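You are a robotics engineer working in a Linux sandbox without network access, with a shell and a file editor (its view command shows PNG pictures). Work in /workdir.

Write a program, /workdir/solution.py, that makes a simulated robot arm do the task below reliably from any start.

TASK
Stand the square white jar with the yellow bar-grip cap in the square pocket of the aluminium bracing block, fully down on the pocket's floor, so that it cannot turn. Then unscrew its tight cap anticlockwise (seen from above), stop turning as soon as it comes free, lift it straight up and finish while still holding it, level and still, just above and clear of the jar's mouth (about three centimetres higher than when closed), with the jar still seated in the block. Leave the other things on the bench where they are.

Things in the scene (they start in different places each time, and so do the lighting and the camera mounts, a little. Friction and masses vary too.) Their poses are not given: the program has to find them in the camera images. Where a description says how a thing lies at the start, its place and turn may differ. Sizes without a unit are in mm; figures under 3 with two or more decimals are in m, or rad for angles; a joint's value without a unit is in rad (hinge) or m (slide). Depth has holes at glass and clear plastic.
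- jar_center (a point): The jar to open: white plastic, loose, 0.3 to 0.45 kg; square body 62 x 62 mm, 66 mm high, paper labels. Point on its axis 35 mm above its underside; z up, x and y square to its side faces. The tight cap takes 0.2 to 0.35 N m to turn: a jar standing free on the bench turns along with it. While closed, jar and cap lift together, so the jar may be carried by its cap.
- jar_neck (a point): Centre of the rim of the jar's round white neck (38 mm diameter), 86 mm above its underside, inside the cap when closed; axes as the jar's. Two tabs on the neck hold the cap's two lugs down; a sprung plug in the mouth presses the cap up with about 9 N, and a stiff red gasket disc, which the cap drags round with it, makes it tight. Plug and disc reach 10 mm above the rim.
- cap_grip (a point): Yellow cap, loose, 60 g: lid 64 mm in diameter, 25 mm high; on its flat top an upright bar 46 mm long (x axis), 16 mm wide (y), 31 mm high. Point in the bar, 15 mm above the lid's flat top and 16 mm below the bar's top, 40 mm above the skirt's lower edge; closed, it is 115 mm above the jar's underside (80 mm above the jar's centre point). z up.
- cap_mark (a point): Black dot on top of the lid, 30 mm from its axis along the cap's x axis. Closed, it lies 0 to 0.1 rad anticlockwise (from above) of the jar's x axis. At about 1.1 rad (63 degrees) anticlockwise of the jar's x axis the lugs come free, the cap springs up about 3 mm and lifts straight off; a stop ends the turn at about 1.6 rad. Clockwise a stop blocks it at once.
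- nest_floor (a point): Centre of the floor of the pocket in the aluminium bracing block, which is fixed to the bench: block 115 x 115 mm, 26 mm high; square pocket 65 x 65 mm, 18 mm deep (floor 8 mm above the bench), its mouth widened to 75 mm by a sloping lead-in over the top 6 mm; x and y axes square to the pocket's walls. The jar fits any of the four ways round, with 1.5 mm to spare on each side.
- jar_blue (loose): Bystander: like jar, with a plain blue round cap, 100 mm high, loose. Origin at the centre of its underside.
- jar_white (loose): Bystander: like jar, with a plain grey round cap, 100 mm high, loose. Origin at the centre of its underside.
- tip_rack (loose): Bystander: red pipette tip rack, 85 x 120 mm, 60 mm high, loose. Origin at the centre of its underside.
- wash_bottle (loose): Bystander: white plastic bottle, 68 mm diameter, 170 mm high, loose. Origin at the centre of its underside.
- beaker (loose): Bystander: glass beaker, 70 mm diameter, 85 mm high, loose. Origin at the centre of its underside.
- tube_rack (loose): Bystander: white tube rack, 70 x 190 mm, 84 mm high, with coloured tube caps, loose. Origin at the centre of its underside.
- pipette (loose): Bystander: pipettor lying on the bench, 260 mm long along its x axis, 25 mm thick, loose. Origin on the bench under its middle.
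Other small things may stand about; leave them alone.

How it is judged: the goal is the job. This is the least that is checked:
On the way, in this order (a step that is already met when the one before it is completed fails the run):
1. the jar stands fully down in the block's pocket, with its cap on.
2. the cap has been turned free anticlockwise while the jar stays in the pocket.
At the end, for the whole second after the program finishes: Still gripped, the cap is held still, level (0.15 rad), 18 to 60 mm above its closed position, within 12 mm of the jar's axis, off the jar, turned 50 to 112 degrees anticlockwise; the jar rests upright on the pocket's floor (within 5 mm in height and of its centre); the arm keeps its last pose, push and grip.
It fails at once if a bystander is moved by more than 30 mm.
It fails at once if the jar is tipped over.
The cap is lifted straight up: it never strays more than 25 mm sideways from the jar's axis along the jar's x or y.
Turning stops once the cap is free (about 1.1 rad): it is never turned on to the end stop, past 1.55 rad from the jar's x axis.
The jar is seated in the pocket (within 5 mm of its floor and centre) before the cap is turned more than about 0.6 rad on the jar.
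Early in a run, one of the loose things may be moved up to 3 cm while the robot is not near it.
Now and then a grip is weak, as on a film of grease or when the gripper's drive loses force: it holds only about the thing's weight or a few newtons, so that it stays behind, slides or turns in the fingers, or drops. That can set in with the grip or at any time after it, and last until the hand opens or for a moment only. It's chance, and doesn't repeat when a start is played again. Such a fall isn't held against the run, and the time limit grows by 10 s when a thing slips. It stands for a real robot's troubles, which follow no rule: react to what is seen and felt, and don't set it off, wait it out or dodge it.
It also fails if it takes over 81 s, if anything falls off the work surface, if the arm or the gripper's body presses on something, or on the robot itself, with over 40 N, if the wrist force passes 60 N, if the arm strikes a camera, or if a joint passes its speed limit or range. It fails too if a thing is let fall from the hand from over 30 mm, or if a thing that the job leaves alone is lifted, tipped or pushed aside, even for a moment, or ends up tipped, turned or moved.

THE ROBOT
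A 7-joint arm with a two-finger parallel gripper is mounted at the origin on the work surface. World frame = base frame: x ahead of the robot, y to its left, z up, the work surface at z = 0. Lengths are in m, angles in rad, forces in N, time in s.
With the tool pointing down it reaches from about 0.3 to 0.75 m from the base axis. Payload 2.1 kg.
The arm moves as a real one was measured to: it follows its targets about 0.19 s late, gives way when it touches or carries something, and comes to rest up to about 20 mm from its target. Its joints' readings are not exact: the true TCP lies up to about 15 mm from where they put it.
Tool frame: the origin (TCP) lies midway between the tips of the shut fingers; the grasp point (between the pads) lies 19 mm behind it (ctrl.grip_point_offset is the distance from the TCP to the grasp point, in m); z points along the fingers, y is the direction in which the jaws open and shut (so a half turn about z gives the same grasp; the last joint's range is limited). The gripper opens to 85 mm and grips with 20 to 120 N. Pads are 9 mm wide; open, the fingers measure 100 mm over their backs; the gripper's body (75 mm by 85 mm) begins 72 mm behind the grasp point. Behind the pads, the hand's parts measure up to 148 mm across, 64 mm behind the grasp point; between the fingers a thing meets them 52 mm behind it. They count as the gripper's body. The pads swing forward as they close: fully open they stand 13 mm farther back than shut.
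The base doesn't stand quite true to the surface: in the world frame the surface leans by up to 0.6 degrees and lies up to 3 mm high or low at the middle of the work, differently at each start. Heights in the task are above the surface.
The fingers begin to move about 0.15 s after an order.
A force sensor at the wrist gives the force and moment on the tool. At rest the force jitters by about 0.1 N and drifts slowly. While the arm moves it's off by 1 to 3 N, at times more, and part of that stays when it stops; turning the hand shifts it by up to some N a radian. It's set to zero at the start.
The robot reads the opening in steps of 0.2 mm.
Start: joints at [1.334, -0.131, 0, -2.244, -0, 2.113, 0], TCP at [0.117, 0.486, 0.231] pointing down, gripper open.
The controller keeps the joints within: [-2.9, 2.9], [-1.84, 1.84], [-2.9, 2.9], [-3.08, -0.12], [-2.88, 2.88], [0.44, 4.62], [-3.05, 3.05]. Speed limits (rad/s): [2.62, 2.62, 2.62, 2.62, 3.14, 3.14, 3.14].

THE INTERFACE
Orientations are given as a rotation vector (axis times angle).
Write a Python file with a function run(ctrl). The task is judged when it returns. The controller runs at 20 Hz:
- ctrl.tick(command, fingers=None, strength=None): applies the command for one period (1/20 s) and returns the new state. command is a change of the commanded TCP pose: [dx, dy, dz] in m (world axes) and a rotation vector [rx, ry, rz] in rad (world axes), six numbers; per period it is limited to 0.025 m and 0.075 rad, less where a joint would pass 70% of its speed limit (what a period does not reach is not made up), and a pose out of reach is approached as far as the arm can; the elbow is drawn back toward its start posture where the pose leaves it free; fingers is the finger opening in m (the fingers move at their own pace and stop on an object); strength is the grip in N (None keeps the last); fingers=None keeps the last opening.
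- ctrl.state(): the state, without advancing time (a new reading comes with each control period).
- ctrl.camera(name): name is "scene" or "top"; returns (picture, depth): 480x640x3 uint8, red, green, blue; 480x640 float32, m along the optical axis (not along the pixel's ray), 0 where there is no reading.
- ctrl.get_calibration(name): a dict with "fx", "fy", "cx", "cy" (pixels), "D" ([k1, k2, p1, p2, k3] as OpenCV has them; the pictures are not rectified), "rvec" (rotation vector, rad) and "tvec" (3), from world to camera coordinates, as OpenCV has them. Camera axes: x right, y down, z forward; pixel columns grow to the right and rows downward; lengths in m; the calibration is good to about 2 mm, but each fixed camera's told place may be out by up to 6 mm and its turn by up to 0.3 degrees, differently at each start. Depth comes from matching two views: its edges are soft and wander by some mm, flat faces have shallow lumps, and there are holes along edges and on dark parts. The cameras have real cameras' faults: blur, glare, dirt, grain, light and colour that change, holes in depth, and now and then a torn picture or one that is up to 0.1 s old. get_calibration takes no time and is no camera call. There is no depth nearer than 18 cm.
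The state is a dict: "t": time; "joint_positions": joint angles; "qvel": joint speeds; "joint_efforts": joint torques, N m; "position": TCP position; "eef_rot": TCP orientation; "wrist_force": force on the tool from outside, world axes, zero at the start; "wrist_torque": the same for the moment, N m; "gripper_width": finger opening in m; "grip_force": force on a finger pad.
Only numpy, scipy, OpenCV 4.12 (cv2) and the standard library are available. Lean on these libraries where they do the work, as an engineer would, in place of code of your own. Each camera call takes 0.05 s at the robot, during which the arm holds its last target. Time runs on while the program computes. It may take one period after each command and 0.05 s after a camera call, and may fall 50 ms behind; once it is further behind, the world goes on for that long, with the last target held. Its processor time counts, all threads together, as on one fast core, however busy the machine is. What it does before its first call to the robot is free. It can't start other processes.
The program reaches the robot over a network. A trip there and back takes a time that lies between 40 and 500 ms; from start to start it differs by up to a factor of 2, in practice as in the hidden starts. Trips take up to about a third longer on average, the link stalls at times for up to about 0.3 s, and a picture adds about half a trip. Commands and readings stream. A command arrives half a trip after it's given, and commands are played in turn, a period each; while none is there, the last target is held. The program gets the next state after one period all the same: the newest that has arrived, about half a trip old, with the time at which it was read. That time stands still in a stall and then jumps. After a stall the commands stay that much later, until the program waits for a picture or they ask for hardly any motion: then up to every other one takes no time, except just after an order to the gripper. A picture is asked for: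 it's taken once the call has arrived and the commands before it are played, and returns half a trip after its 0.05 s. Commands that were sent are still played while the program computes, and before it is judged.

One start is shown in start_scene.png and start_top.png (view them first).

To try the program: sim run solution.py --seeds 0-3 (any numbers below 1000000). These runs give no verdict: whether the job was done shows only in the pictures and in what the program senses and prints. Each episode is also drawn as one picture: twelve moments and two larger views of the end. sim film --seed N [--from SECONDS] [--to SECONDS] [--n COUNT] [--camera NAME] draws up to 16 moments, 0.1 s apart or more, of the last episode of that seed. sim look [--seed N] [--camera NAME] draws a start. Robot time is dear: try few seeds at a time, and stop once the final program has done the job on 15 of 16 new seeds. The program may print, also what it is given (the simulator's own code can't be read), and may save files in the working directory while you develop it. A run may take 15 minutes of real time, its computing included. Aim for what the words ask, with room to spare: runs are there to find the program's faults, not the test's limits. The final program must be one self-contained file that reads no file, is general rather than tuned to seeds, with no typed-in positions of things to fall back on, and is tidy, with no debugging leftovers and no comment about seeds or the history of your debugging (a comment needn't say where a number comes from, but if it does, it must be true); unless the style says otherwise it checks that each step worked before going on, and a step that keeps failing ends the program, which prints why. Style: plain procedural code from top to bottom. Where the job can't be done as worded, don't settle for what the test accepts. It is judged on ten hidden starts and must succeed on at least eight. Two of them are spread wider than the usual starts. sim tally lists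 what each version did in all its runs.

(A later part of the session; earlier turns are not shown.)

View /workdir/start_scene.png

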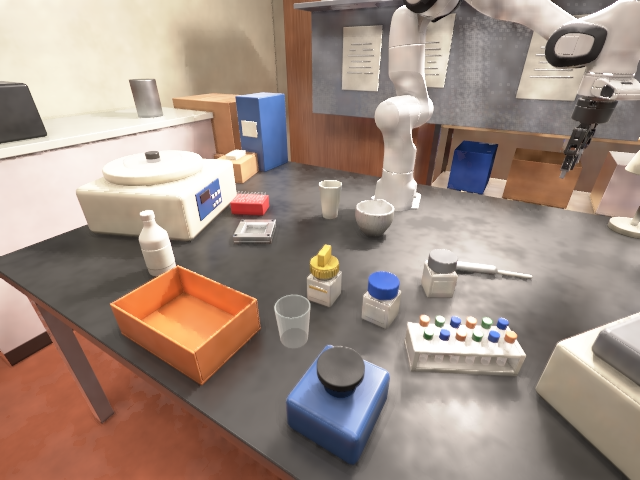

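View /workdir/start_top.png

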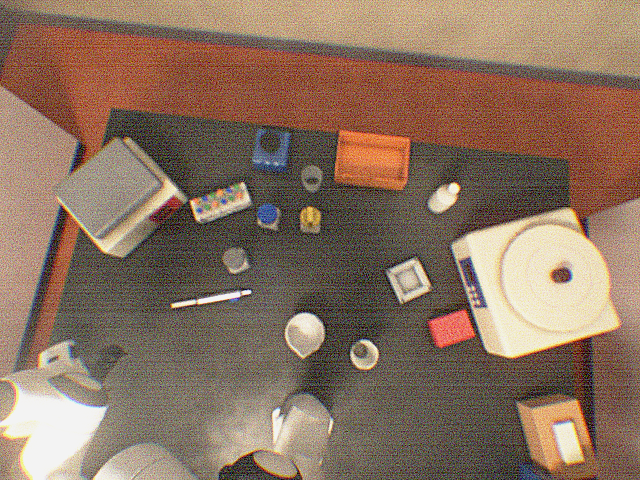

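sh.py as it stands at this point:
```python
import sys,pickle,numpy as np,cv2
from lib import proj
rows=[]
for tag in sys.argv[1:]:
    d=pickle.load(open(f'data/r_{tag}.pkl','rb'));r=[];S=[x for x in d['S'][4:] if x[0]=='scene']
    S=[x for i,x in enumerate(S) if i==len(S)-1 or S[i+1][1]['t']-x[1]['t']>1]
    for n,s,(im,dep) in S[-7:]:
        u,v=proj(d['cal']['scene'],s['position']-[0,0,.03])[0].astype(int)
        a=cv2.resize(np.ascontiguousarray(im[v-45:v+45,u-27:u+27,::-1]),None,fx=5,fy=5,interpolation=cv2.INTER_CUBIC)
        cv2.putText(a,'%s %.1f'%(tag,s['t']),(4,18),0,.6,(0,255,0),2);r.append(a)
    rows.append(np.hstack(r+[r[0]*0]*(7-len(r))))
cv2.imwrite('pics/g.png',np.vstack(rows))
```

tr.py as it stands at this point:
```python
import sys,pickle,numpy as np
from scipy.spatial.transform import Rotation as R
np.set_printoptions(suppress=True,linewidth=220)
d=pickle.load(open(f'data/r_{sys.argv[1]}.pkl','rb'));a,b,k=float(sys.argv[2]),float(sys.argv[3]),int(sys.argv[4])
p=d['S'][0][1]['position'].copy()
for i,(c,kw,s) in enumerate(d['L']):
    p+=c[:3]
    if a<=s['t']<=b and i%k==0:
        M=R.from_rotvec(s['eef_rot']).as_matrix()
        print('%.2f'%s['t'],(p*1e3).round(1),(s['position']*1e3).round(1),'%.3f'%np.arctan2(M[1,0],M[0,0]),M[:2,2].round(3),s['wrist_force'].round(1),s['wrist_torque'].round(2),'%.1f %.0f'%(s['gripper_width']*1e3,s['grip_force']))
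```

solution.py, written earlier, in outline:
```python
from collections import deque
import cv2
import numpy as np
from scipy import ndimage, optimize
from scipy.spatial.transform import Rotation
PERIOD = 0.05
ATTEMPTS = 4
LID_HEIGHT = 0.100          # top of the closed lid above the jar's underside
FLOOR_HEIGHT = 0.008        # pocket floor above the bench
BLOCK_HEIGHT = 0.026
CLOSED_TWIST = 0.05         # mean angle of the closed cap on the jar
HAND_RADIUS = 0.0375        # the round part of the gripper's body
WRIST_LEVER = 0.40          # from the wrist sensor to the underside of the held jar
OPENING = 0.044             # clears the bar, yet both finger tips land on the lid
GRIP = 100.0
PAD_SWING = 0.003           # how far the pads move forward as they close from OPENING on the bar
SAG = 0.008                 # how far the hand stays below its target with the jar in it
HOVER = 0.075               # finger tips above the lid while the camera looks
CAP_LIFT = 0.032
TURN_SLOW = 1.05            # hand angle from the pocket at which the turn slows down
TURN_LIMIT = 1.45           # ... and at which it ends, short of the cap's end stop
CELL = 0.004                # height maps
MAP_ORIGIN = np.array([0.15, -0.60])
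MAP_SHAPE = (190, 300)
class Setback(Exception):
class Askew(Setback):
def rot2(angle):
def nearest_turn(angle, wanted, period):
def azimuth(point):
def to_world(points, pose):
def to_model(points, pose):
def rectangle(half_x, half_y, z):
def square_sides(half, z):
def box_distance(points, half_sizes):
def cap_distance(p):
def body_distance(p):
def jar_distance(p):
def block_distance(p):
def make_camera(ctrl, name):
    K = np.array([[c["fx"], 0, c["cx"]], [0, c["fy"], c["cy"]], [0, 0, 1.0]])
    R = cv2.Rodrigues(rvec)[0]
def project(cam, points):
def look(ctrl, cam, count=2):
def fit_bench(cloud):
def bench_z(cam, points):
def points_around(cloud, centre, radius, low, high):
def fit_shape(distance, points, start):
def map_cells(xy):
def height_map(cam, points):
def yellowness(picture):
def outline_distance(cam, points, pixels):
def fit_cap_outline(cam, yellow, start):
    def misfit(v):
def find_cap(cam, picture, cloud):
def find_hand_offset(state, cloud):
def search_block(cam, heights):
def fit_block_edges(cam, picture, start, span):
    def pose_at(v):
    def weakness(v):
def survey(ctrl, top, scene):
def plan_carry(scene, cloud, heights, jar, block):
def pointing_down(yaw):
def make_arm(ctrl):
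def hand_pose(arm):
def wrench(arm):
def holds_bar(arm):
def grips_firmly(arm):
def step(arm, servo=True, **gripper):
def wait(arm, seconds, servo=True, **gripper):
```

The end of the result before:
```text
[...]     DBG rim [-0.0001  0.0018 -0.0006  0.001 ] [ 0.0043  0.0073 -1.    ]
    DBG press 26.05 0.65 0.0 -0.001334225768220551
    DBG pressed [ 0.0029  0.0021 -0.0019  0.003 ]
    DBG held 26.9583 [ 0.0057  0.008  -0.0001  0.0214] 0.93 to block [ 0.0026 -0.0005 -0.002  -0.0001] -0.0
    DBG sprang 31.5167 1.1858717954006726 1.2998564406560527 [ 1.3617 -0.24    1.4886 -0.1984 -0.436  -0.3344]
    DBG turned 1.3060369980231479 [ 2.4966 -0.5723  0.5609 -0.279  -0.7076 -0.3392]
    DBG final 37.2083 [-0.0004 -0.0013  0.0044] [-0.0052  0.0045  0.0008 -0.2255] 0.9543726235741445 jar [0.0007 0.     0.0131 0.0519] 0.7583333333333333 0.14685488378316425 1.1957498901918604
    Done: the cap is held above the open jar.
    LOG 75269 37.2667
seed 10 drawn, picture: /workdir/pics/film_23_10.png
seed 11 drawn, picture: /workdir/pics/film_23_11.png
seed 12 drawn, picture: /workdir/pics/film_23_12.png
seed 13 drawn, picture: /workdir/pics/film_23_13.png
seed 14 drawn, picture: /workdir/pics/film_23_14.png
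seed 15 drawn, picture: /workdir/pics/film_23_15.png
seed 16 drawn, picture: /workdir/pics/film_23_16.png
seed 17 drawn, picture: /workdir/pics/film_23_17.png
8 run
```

```bash
cd /workdir; python3 sh.py 25458 38223 69665 75269; python3 tr.py 25458 14.5 19 2;python3 tr.py 25458 34 42 4
```

View /workdir/pics/g.png

View /workdir/pics/film_23_10.png

```text
14.54 [434.6 339.3 110.8] [428.7 341.9 119.1] 1.766 [-0.004  0.005] [-0.3 -0.3  0.1] [-0.05 -0.04 -0.01] 44.0 0
14.61 [434.7 339.1 109.4] [428.8 341.8 118.1] 1.767 [-0.004  0.005] [-0.1 -0.3 -0.3] [-0.06 -0.02 -0.01] 44.0 0
14.72 [434.8 339.  108. ] [428.9 341.7 116.4] 1.768 [-0.003  0.004] [-0.1 -0.1  0.1] [-0.04 -0.02 -0.  ] 44.0 0
14.84 [434.9 338.9 106.6] [429.  341.4 114.8] 1.768 [-0.003  0.003] [-0.   0.1 -0.4] [-0.04 -0.02  0.  ] 44.0 0
14.95 [435.  338.7 105.2] [429.2 341.2 113.3] 1.769 [-0.002  0.003] [-0.1 -0.1 -0.2] [-0.04 -0.03 -0.  ] 44.0 0
15.04 [435.  338.7 103.8] [429.4 340.9 112.1] 1.769 [-0.002  0.002] [ 0.1 -0.2 -0.2] [-0.04 -0.   -0.01] 44.0 0
15.13 [435.1 338.6 102.4] [429.6 340.7 110.8] 1.770 [-0.002  0.002] [ 0.4 -0.2 -0.2] [-0.05 -0.02 -0.  ] 44.0 0
15.23 [435.1 338.6 101. ] [429.7 340.5 109.4] 1.770 [-0.001  0.002] [-0.3 -0.2 -0.1] [-0.04 -0.01 -0.01] 44.0 0
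15.33 [435.1 338.5  99.6] [429.9 340.4 108. ] 1.770 [-0.001  0.002] [-1.  -0.7  2.9] [-0.15  0.2   0.01] 44.0 2
15.43 [435.1 338.5  98.2] [430.  340.5 108. ] 1.770 [-0.001  0.002] [-1.4 -0.9  3.4] [-0.21  0.31 -0.02] 44.0 2
15.55 [435.1 338.5  96.8] [430.  340.4 108. ] 1.770 [-0.     0.001] [-1.4 -0.7  3.4] [-0.16  0.34 -0.01] 44.0 2
15.65 [435.1 338.5  95.4] [430.  340.5 107.8] 1.770 [0.    0.002] [-1.3 -0.8  3.9] [-0.2   0.36 -0.01] 44.0 2
15.74 [435.1 338.5  97.2] [430.1 340.5 107.6] 1.771 [0.001 0.002] [-1.6 -0.9  4.5] [-0.19  0.39 -0.02] 44.0 2
15.84 [435.1 338.5 101.8] [430.1 340.5 107.5] 1.771 [0.001 0.002] [-2.3 -1.1  6.2] [-0.27  0.63 -0.01] 44.0 3
15.94 [435.1 338.5 107.5] [430.1 340.5 107.4] 1.771 [0.001 0.002] [-2.5 -1.2  7. ] [-0.31  0.69 -0.01] 44.0 3
16.05 [435.1 338.5 112.1] [430.1 340.4 107.4] 1.771 [0.001 0.003] [-2.7 -1.5  7.8] [-0.34  0.76  0.  ] 44.0 4
16.15 [435.1 338.5 113.8] [430.  340.4 107.3] 1.771 [0.001 0.003] [-2.6 -1.5  8.1] [-0.35  0.77  0.01] 44.0 4
16.24 [435.1 338.5 113.8] [430.1 340.4 107.3] 1.770 [0.001 0.003] [-2.7 -1.4  7.9] [-0.35  0.78 -0.01] 44.0 4
16.35 [435.1 338.5 113.8] [430.2 340.5 107.7] 1.771 [0.002 0.003] [-1.4 -1.   3.5] [-0.16  0.39 -0.01] 44.0 2
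16.43 [435.1 338.5 113.8] [430.2 340.6 107.8] 1.771 [0.002 0.003] [-1.4 -0.8  2.8] [-0.17  0.41 -0.  ] 44.0 1
16.53 [435.1 338.5 113.8] [430.3 340.6 108.1] 1.771 [0.002 0.003] [-0.4 -0.3  0.9] [-0.07  0.14 -0.01] 44.0 0
16.65 [435.1 338.5 113.8] [431.1 340.8 108.4] 1.771 [0.004 0.004] [1.2 0.5 1.6] [ 0.11 -0.34 -0.  ] 40.5 0
16.75 [435.1 338.5 113.8] [433.  340.7 109.7] 1.771 [0.008 0.005] [ 1.4 -0.1  1.4] [ 0.06 -0.41 -0.01] 25.6 1
16.84 [435.1 338.5 113.8] [433.6 340.7 110.5] 1.771 [0.009 0.006] [ 0.2  0.1 -1.7] [ 0.   -0.26 -0.03] 14.3 85
16.95 [435.1 338.5 113.8] [433.5 340.8 110.5] 1.771 [0.009 0.006] [-0.1 -0.8 -0.2] [-0.19 -0.05 -0.02] 14.3 86
17.02 [435.1 338.5 113.8] [433.5 340.8 110.5] 1.771 [0.009 0.006] [-0.4 -0.7  0.1] [-0.2  -0.   -0.02] 14.3 86
17.15 [435.1 338.5 113.8] [433.5 340.8 110.5] 1.771 [0.009 0.006] [-0.5 -0.8  0.1] [-0.2   0.   -0.02] 14.3 86
17.23 [434.7 338.4 114.5] [433.5 340.8 110.5] 1.771 [0.009 0.006] [-0.5 -0.7  0.1] [-0.19  0.01 -0.01] 14.3 86
17.34 [434.4 338.4 116.4] [433.5 340.8 110.5] 1.771 [0.009 0.006] [-0.6 -0.9 -0.1] [-0.19 -0.   -0.02] 14.3 86
17.45 [434.1 338.3 119.3] [433.5 340.8 110.5] 1.771 [0.009 0.006] [-0.4 -0.9 -0. ] [-0.2   0.02 -0.02] 14.3 86
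17.55 [433.8 338.3 122.9] [433.5 340.8 110.5] 1.771 [0.009 0.006] [-0.4 -0.9 -0.2] [-0.19 -0.01 -0.02] 14.3 86
17.61 [433.4 338.2 126.8] [433.5 340.8 110.5] 1.771 [0.009 0.006] [-0.7 -0.9 -0. ] [-0.21  0.01 -0.01] 14.3 86
17.75 [433.1 338.2 130.3] [433.5 340.8 110.5] 1.771 [0.009 0.006] [-0.5 -0.9 -0. ] [-0.22  0.   -0.02] 14.3 86
17.85 [432.8 338.1 133.3] [433.5 340.8 110.6] 1.771 [0.009 0.006] [-0.2 -0.6 -1.4] [-0.19 -0.12 -0.02] 14.3 86
17.95 [432.5 338.1 135.2] [433.5 340.8 110.6] 1.771 [0.009 0.006] [ 0.3 -0.5 -3.1] [-0.09 -0.26 -0.04] 14.3 85
18.05 [432.1 338.  135.8] [433.5 341.  110.8] 1.771 [0.009 0.006] [ 0.  -0.5 -4.6] [-0.06 -0.05 -0.02] 14.3 85
18.13 [431.8 337.9 135.8] [433.1 341.1 111.1] 1.772 [0.009 0.006] [-0.  -0.3 -5.1] [-0.02 -0.04 -0.01] 14.3 85
18.24 [431.6 337.9 135.8] [432.1 341.  112.2] 1.773 [0.007 0.005] [-0.1 -0.6 -5.2] [-0.03 -0.02 -0.01] 14.3 85
18.34 [431.4 337.8 135.8] [431.4 340.8 114.2] 1.774 [0.006 0.004] [-0.1 -0.3 -5. ] [-0.05 -0.02 -0.01] 14.3 85
34.19 [ 523.4 -280.7  122.4] [ 520.1 -277.6  116.2] -0.326 [0.009 0.007] [-0.7  0.9  1. ] [0.2  0.39 0.01] 14.3 87
34.35 [ 523.4 -280.7  122.3] [ 520.1 -277.6  116.2] -0.326 [0.009 0.007] [-0.7  1.2  1. ] [ 0.2  0.4 -0. ] 14.3 87
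34.58 [ 523.4 -280.7  122.2] [ 520.1 -277.6  116.2] -0.326 [0.009 0.007] [-0.7  0.8  1. ] [0.2  0.39 0.01] 14.3 87
34.79 [ 523.2 -280.7  122.2] [ 520.1 -277.6  116.2] -0.326 [0.009 0.007] [-0.6  1.   1.1] [0.19 0.39 0.01] 14.3 87
34.99 [ 523.1 -280.7  122.2] [ 520.1 -277.6  116.2] -0.324 [0.008 0.006] [-0.8  1.   1.1] [ 0.23  0.39 -0.01] 14.3 86
35.19 [ 522.9 -280.7  122.2] [ 519.9 -277.8  116.2] -0.281 [0.005 0.002] [-2.3  0.7  1.9] [ 0.13  0.76 -0.05] 14.3 86
35.38 [ 522.6 -280.7  122.2] [ 519.8 -278.1  116.1] -0.203 [0.006 0.003] [-1.   1.5  0.5] [ 0.14  0.51 -0.11] 14.3 85
35.58 [ 522.3 -280.7  122.2] [ 519.9 -277.9  116.2] -0.119 [0.007 0.004] [ 0.2  0.1 -0. ] [ 0.    0.24 -0.05] 13.8 88
35.79 [ 522.1 -280.7  122.2] [ 520.  -277.8  116.2] -0.031 [0.008 0.006] [ 0.2  0.7 -0.9] [-0.    0.2  -0.38] 13.6 86
35.99 [ 522.1 -280.7  122.2] [ 520.2 -277.7  116.2] 0.057 [0.008 0.006] [ 0.1  0.6 -0.6] [-0.02  0.12 -0.38] 13.6 86
36.19 [ 522.1 -280.7  122.2] [ 520.3 -277.6  116.3] 0.146 [0.009 0.007] [ 0.2  1.2 -0.6] [-0.04  0.1  -0.37] 13.6 86
36.38 [ 522.1 -280.7  122.2] [ 520.4 -277.5  116.3] 0.233 [0.009 0.007] [ 0.5  0.6 -1.2] [-0.03  0.12 -0.39] 13.6 86
36.59 [ 522.1 -280.7  122.2] [ 520.4 -277.4  116.3] 0.326 [0.009 0.008] [-0.2  0.7 -0.8] [ 0.06  0.3  -0.38] 13.6 86
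36.78 [ 522.  -280.7  122.2] [ 520.4 -277.4  116.3] 0.413 [0.01  0.008] [-0.8  1.1 -0.3] [ 0.16  0.45 -0.38] 13.6 86
36.97 [ 521.8 -280.7  122.2] [ 520.4 -277.4  116.3] 0.495 [0.01  0.008] [-1.6  1.5  0.4] [ 0.25  0.67 -0.37] 13.6 86
37.18 [ 521.4 -280.7  122.2] [ 520.4 -277.4  116.4] 0.588 [0.01  0.008] [-2.5  1.5  1.2] [ 0.4   0.88 -0.35] 13.6 86
37.38 [ 520.9 -280.7  122.2] [ 520.5 -277.4  116.4] 0.676 [0.01  0.008] [-3.2  2.5  2.9] [ 0.51  1.07 -0.33] 13.6 86
37.58 [ 520.2 -280.6  122.2] [ 520.7 -277.4  116.9] 0.765 [0.011 0.009] [-3.   2.   2.1] [ 0.51  0.97 -0.36] 13.6 86
37.79 [ 519.6 -280.4  122.2] [ 520.6 -277.4  117.4] 0.849 [0.012 0.009] [-3.7  2.8  3.4] [ 0.62  1.06 -0.31] 13.6 87
37.99 [ 518.9 -280.2  122.2] [ 520.6 -277.4  118.8] 0.891 [0.014 0.008] [-2.9  2.5  3.1] [ 0.56  0.94 -0.31] 13.6 87
38.17 [ 518.6 -280.1  122.2] [ 520.5 -277.3  119.1] 0.920 [0.014 0.008] [-2.9  1.9  3.5] [ 0.52  0.92 -0.31] 13.6 87
38.38 [ 518.6 -280.1  122.2] [ 520.4 -277.3  119.1] 0.952 [0.014 0.008] [-2.4  1.6  3.3] [ 0.41  0.77 -0.31] 13.6 87
38.59 [ 518.6 -280.1  122.2] [ 520.4 -277.3  119.1] 0.974 [0.014 0.008] [-2.3  1.7  3.1] [ 0.39  0.74 -0.32] 13.6 87
38.79 [ 518.6 -280.1  122.2] [ 520.4 -277.2  119.1] 0.977 [0.014 0.008] [-2.4  1.6  2.9] [ 0.38  0.76 -0.32] 13.6 87
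38.98 [ 518.6 -280.1  122.2] [ 520.4 -277.2  119.1] 0.978 [0.014 0.008] [-2.2  1.6  2.9] [ 0.37  0.73 -0.3 ] 13.6 87
39.18 [ 518.2 -280.1  122.4] [ 520.3 -277.5  119.1] 0.974 [0.014 0.008] [-2.1  2.3  3.2] [ 0.65  0.62 -0.28] 13.6 88
39.39 [ 518.2 -280.1  123.8] [ 520.  -277.8  119.1] 0.931 [0.013 0.007] [-1.7  2.9  3. ] [ 0.73  0.54 -0.08] 13.6 91
39.58 [ 518.2 -280.1  126.5] [ 520.  -277.8  119.1] 0.912 [0.013 0.006] [-1.7  2.4  2.7] [ 0.69  0.49 -0.03] 13.6 92
39.77 [ 518.2 -280.   130.3] [ 520.  -277.8  119.1] 0.909 [0.012 0.005] [-1.5  2.4  2. ] [ 0.63  0.47 -0.02] 13.6 92
39.98 [ 518.2 -280.   134.8] [ 520.  -277.8  119.2] 0.907 [0.012 0.005] [-1.2  2.   0.5] [ 0.55  0.4  -0.03] 13.6 91
40.17 [ 518.2 -280.   139.7] [ 520.  -277.9  119.3] 0.907 [0.012 0.004] [-1.3  1.6 -0.8] [ 0.42  0.38 -0.03] 13.6 91
40.38 [ 518.3 -279.8  144.6] [ 520.3 -278.5  120.9] 0.906 [0.014 0.002] [-1.3  1.4 -1.1] [ 0.36  0.43 -0.04] 13.6 91
40.58 [ 518.2 -279.5  149. ] [ 521.3 -280.1  126.2] 0.905 [ 0.021 -0.003] [ 0.1  0.2 -0.4] [-0.03  0.04  0.  ] 13.6 92
40.79 [ 518.  -278.9  152.5] [ 521.5 -279.9  132.3] 0.906 [ 0.024 -0.006] [-0.3  0.  -0.3] [-0.04  0.05 -0.01] 13.6 92
40.98 [ 517.8 -278.5  154.9] [ 520.9 -279.3  136.8] 0.906 [ 0.022 -0.005] [-0.3 -0.2 -0.7] [-0.03  0.04  0.01] 13.6 92
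41.18 [ 517.8 -278.2  156. ] [ 520.6 -278.5  140.6] 0.906 [ 0.018 -0.004] [ 0.  -0.1 -0.7] [-0.03  0.03 -0.03] 13.6 92
41.38 [ 517.7 -278.   156.1] [ 520.5 -277.9  143.4] 0.906 [ 0.015 -0.002] [-0.3 -0.2 -0.9] [-0.03  0.03 -0.01] 13.6 92
41.59 [ 517.7 -278.   156.1] [ 520.5 -277.5  145. ] 0.906 [ 0.011 -0.001] [-0.  -0.3 -0.8] [-0.03  0.03 -0.01] 13.6 92
41.78 [ 517.7 -278.   156.1] [ 520.3 -277.   145.5] 0.906 [0.009 0.   ] [-0.1 -0.  -0.7] [-0.04  0.01  0.  ] 13.6 92
41.98 [ 517.7 -278.   156.1] [ 520.  -276.7  145.8] 0.906 [0.007 0.001] [ 0.1 -0.2 -0.7] [-0.03  0.02 -0.  ] 13.6 92
```

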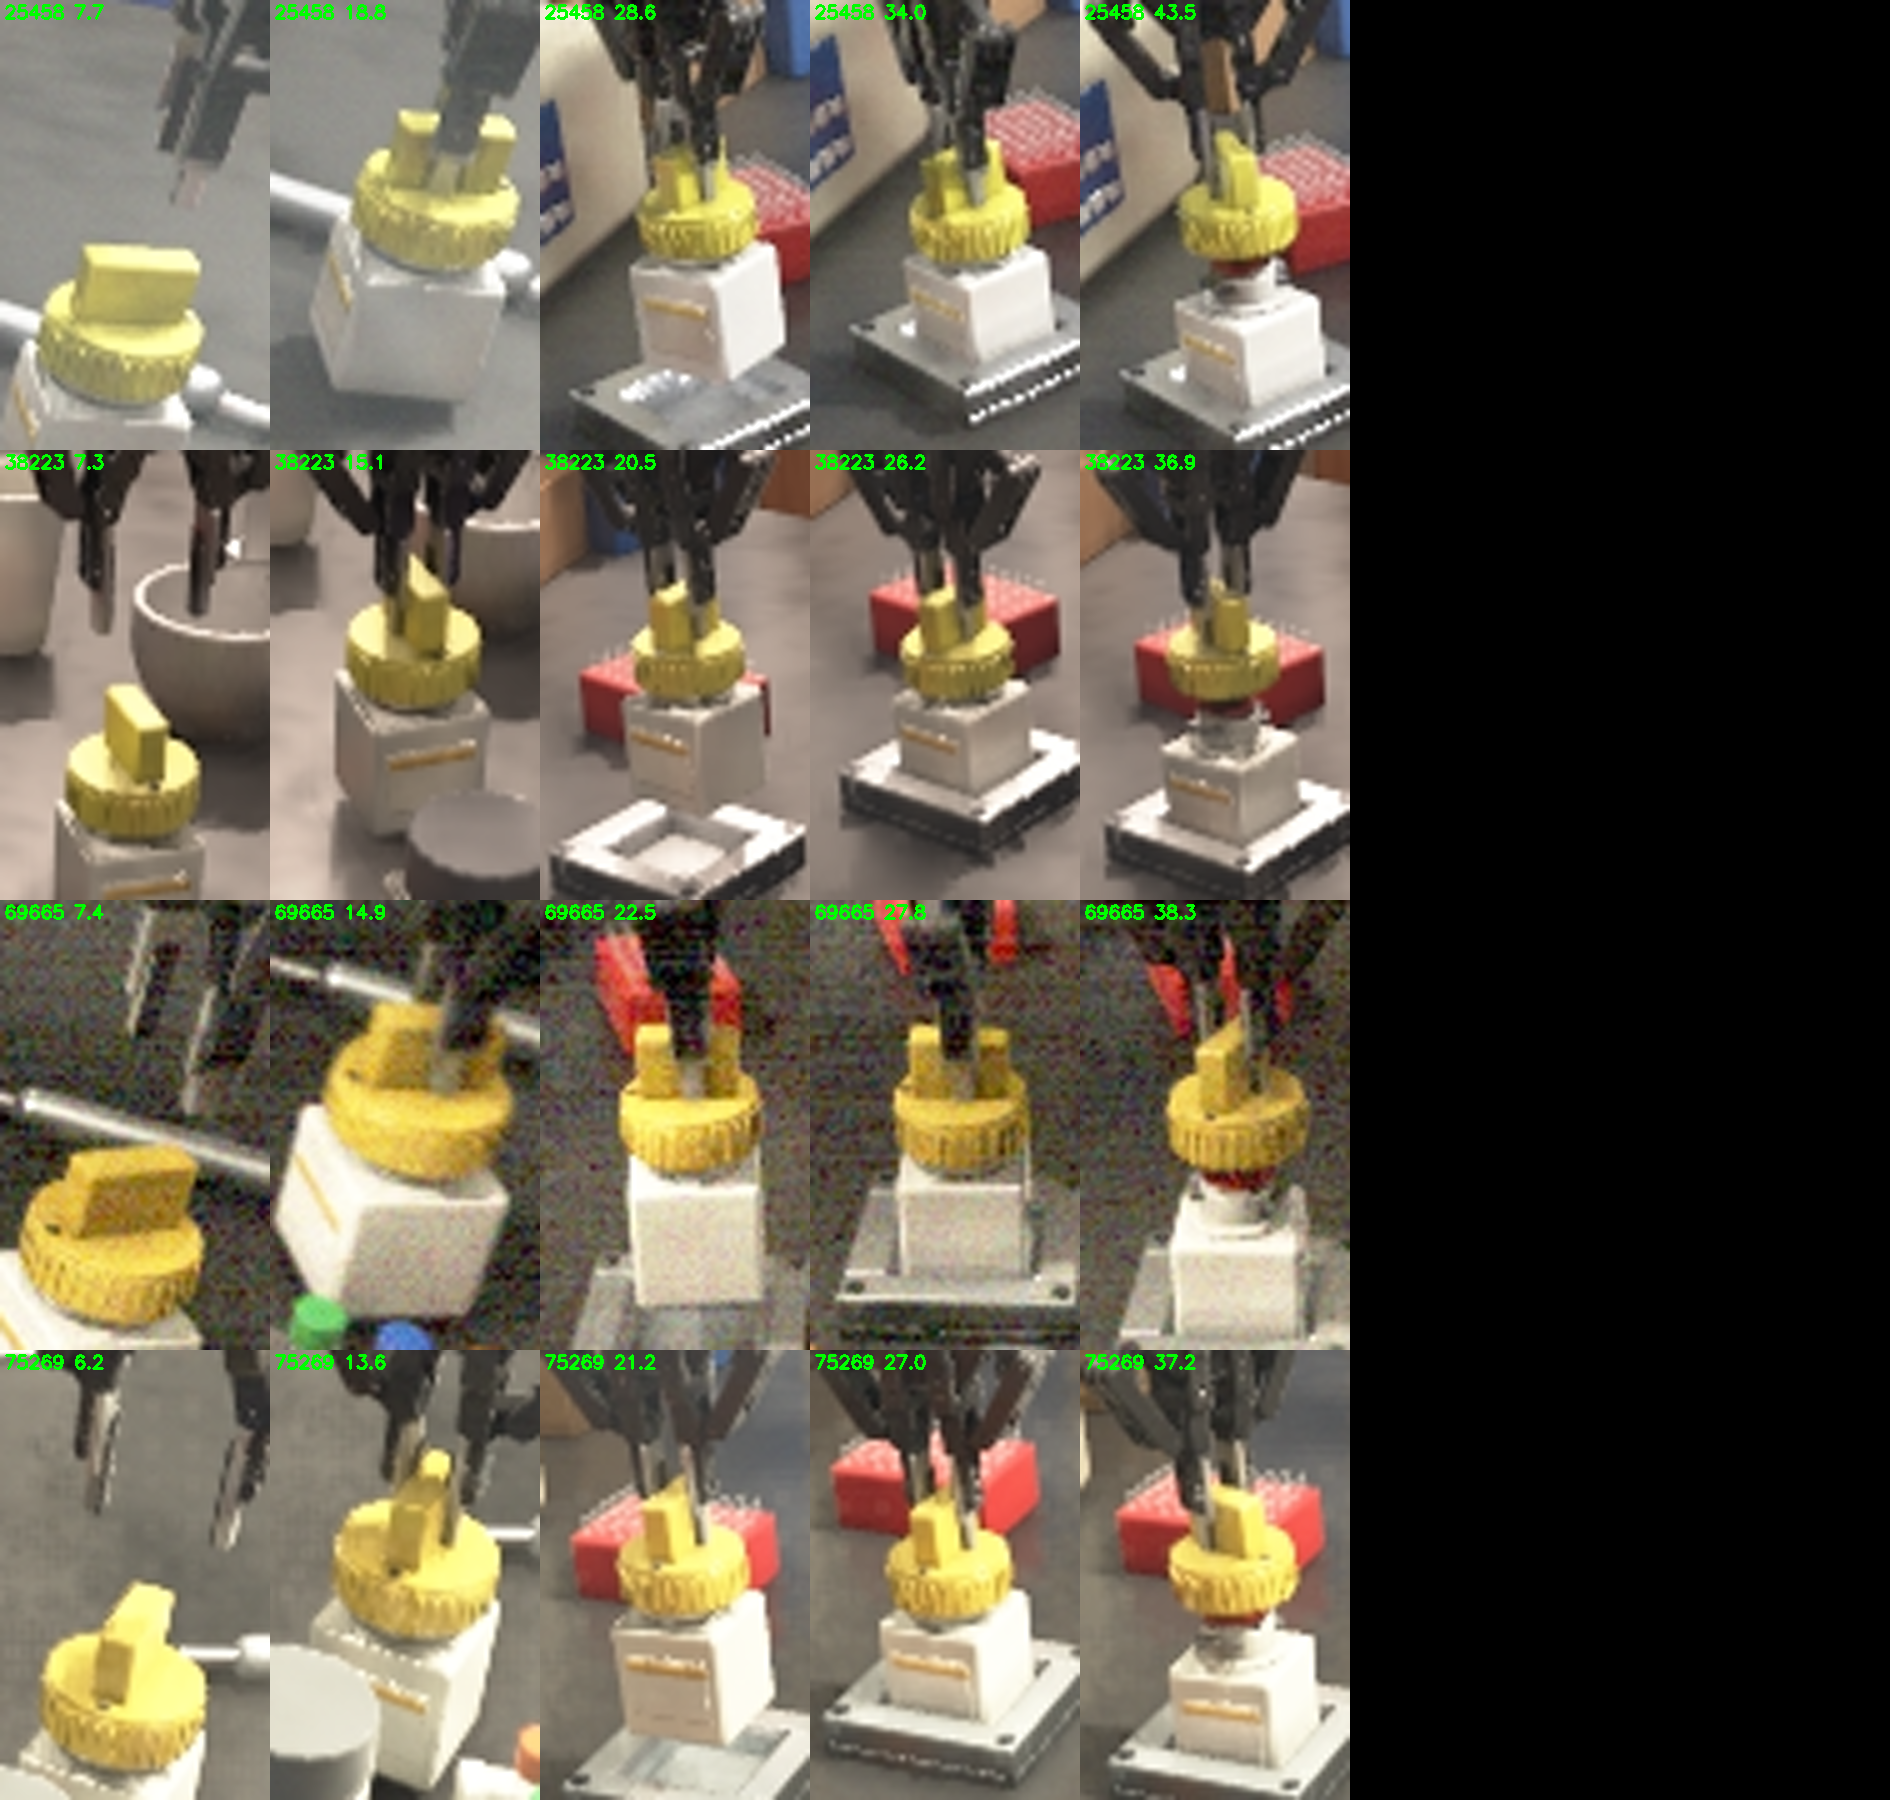

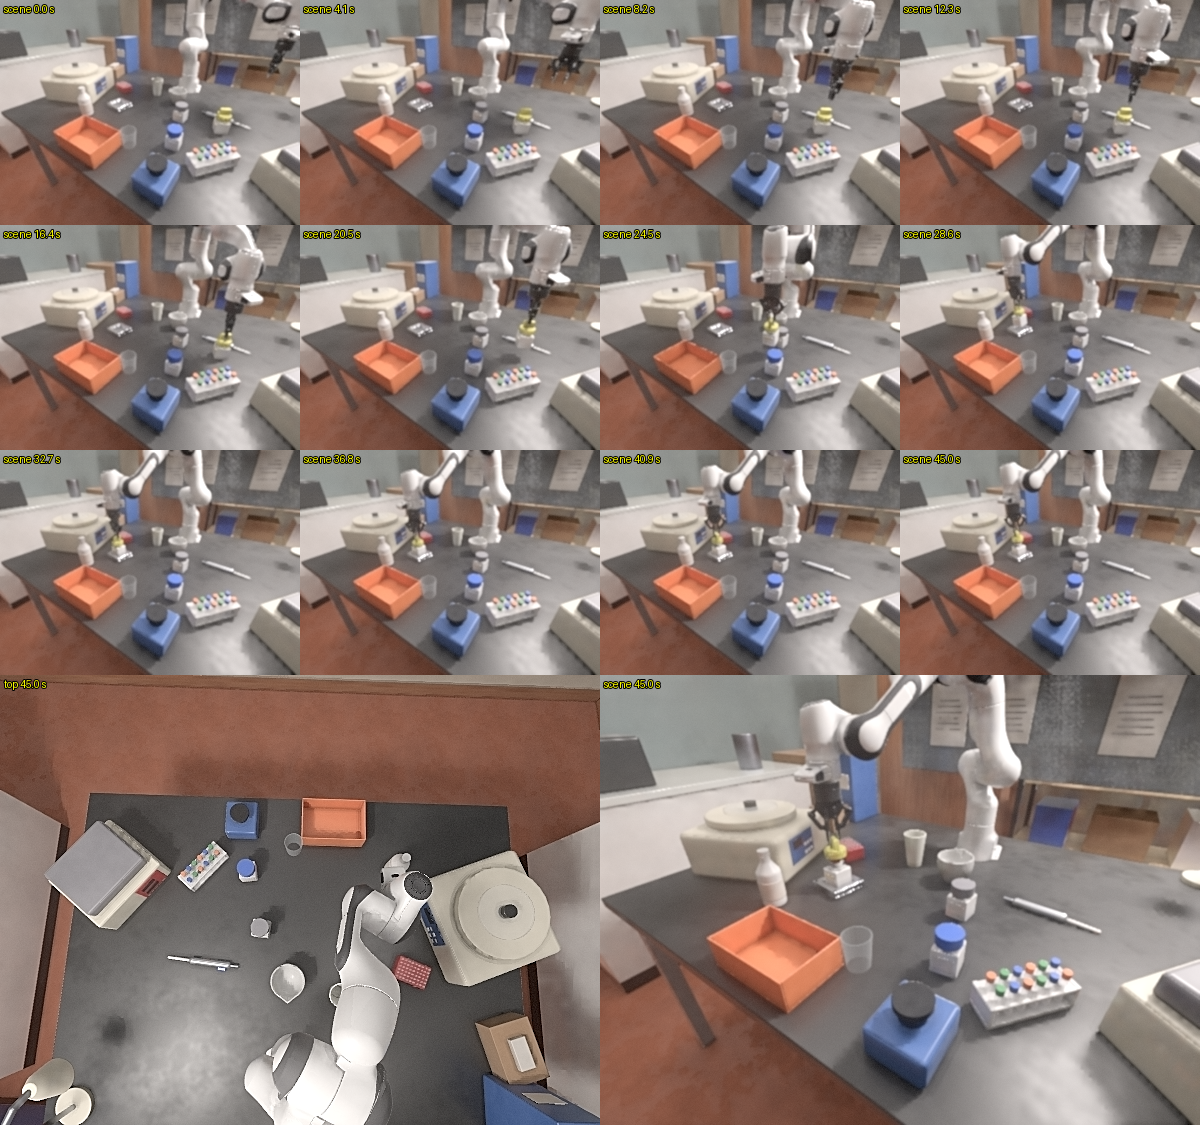

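```bash
cd /workdir; cat > ev.py <<'E'
import solution as S, numpy as np, pickle, glob, types, builtins
from scipy import optimize
from scipy.spatial.transform import Rotation as R
np.set_printoptions(suppress=True, precision=3, linewidth=220)
P=print;S.print=lambda *a:None
def outl(cam,yellow,start,bleed):
    lid = np.array([[0.032*np.cos(a),0.032*np.sin(a),z] for z in(-0.025,0) for a in np.arange(24)*np.pi/12])
    bar = np.r_[S.rectangle(0.023, 0.008, 0), S.rectangle(0.023, 0.008, 0.031)]
    half = int(0.065 * cam["K"][0, 0] / np.linalg.norm(start[:3] - cam["eye"]))
    pixels = np.mgrid[-half:half + 1, -half:half + 1].reshape(2, -1).T + S.project(cam, start[:3])[0].astype(int)
    values = yellow[pixels[:, 1], pixels[:, 0]]
    ground, full = np.percentile(values, [35, 90])
    mask = np.clip(2 * (values - ground) / (full - ground + 1e-6) - 0.5, 0, 1)
    def misfit(v):
        pose = np.insert(v[:3], 2, start[2])
        a,b=(S.outline_distance(cam, S.to_world(part, pose), pixels) for part in (lid, bar))
        o=np.minimum(a-v[3],b-v[4 if bleed==2 else 3])
        return 0.5 - 0.5 * np.tanh(o / 0.9) - mask
    fits=[optimize.least_squares(misfit,np.r_[start[:2],yaw,[0]*bleed],x_scale=[.003,.003,.2]+[1]*bleed,max_nfev=25,ftol=1e-3) for yaw in np.arange(4)*np.pi/4]
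    return min(fits,key=lambda f:f.cost).x
for f in sorted(glob.glob('data/r_*')):
    d=pickle.load(open(f,'rb'));it=iter(d['S'])
    c=types.SimpleNamespace(get_calibration=lambda n:d['cal'][n],camera=lambda n:next(it)[2])
    top,sc=S.make_camera(c,'top'),S.make_camera(c,'scene')
    cap,blk,h=S.survey(c,top,sc)
    pic,cl=S.look(c,sc);cap=S.find_cap(sc,pic,cl)
    full,sh=S.fit_shape(S.jar_distance,S.points_around(cl,cap,.055,-.09,.035),cap)
    co,_=S.fit_shape(S.cap_distance,S.points_around(cl,cap,.045,-.022,.035),cap)
    w=lambda a:S.nearest_turn(a-full[3],0,np.pi)
    b1,b2=outl(sc,S.yellowness(pic),cap,1),outl(sc,S.yellowness(pic),cap,2)
    P(f[7:12],'view %.2f'%w(S.azimuth(sc['eye']-cap[:3])),'sil %.2f caponly %.2f b1 %.2f b2 %.2f'%(w(cap[3]),w(co[3]),w(b1[2]),w(b2[2])),b2[3:],(full-cap)[:3]*1e3,round(sh,2),end=' | ')
    t=S.seated_cap(blk)
    for k in(9 if d['S'][8][1]['t']-d['S'][7][1]['t']<1 else 8,len(d['S'])-1):
        it=iter([d['S'][k]]);_,cl=S.look(c,sc,1);p=S.points_around(cl,t,.05,-.026,-.010)
        P(len(p),'%.1f'%(1e3*np.median(np.linalg.norm(p[:,:2]-t[:2],axis=1))),end=' ')
    L=[x[2] for x in d['L']];yaw=np.unwrap([S.azimuth(R.from_rotvec(s['eef_rot']).apply([1,0,0])) for s in L])
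    tz=np.array([s['wrist_torque'][2] for s in L]);idx=np.where(tz<-.25)[0]
    m=np.array([s['position'][2] for s in L])*1e3+.3*np.convolve([s['wrist_force'][2] for s in L],np.ones(4)/4)[:len(L)]
    r=np.array([m[i]-m[i-13:i+1].min() for i in idx]);k=np.argmax(r>1.8);j=r.argmax()
    P('| peak %.1f at +%.2f, before %.1f'%(r.max(),yaw[idx[j]]-yaw[idx[k]],r[12:max(k-8,13)].max()))
E
python3 ev.py
```

```text
03821 view -0.19 sil 0.04 caponly 0.07 b1 0.04 b2 0.05 [ 0.09  -0.273] [1.296 0.511 0.232] 0.95 | 110 31.7 100 19.8 | peak 3.0 at +0.02, before 0.7
06205 view 0.94 sil 0.01 caponly 0.00 b1 -0.01 b2 -0.02 [-0.183 -0.285] [ 0.649  0.528 -0.378] 0.95 | 99 31.3 83 19.6 | peak 2.7 at +0.02, before 0.6
18229 view -0.04 sil 0.01 caponly 0.00 b1 -0.00 b2 0.01 [ 0.203 -0.118] [-0.635  0.04  -0.188] 0.95 | 117 31.4 108 19.2 | peak 2.4 at +0.02, before 0.5
18882 view 0.81 sil -0.09 caponly 0.06 b1 -0.12 b2 -0.20 [ 0.127 -0.502] [-1.135  0.103  0.448] 0.91 | 113 34.4 95 19.8 | peak 2.9 at +0.02, before 0.8
21019 view -1.20 sil -0.10 caponly -0.00 b1 -0.11 b2 -0.06 [ 0.151 -0.2  ] [ 1.008  0.453 -0.297] 0.97 | 98 33.6 86 21.2 | peak 3.1 at +0.02, before 0.3
25458 view 1.12 sil -0.30 caponly -0.13 b1 -0.21 b2 -0.20 [-0.209 -0.546] [-0.765 -0.272 -0.06 ] 0.95 | 83 32.7 79 21.2 | peak 3.0 at +0.03, before 0.9
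32676 view -0.73 sil -0.04 caponly 0.07 b1 -0.04 b2 0.03 [ 0.16  -0.605] [0.199 1.241 0.021] 0.96 | 107 33.6 96 20.9 | peak 2.8 at +0.01, before 1.1
38223 view -0.42 sil 0.08 caponly 0.06 b1 0.12 b2 0.37 [ 0.115 -1.71 ] [-2.069 -1.103  0.239] 0.91 | 85 31.7 82 19.8 | peak 2.6 at +0.01, before 1.3
42854 view 0.14 sil 0.02 caponly 0.24 b1 0.07 b2 0.05 [0.424 0.318] [ 1.17   0.459 -0.401] 0.93 | 97 32.7 82 16.6 | peak 2.7 at +0.03, before 1.2
50953 view -0.30 sil -0.02 caponly 0.00 b1 -0.05 b2 -0.01 [ 0.548 -0.194] [ 0.703 -0.974 -0.248] 0.91 | 55 29.1 59 19.7 | peak 2.7 at +0.01, before 0.5
58101 view -1.51 sil -0.07 caponly 0.01 b1 -0.05 b2 -0.08 [ 0.601 -0.141] [ 1.548  0.307 -0.406] 0.97 | 101 32.8 73 20.3 | peak 2.4 at +0.01, before 0.4
64283 view 0.43 sil -0.04 caponly -0.00 b1 0.01 b2 -0.04 [ 0.445 -0.062] [-1.515  0.292 -0.051] 0.96 | 114 31.3 83 19.3 | peak 2.5 at +0.03, before 0.7
69665 view 0.87 sil -0.20 caponly 0.02 b1 -0.20 b2 -0.22 [ 0.496 -0.333] [0.842 0.152 0.05 ] 0.95 | 114 32.0 133 19.9 | peak 2.7 at +0.02, before 0.5
75269 view 0.25 sil 0.01 caponly 0.04 b1 0.02 b2 -0.00 [ 0.224 -0.272] [ 1.329  0.728 -0.033] 0.91 | 115 33.3 98 21.4 | peak 2.4 at +0.01, before 0.7
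```

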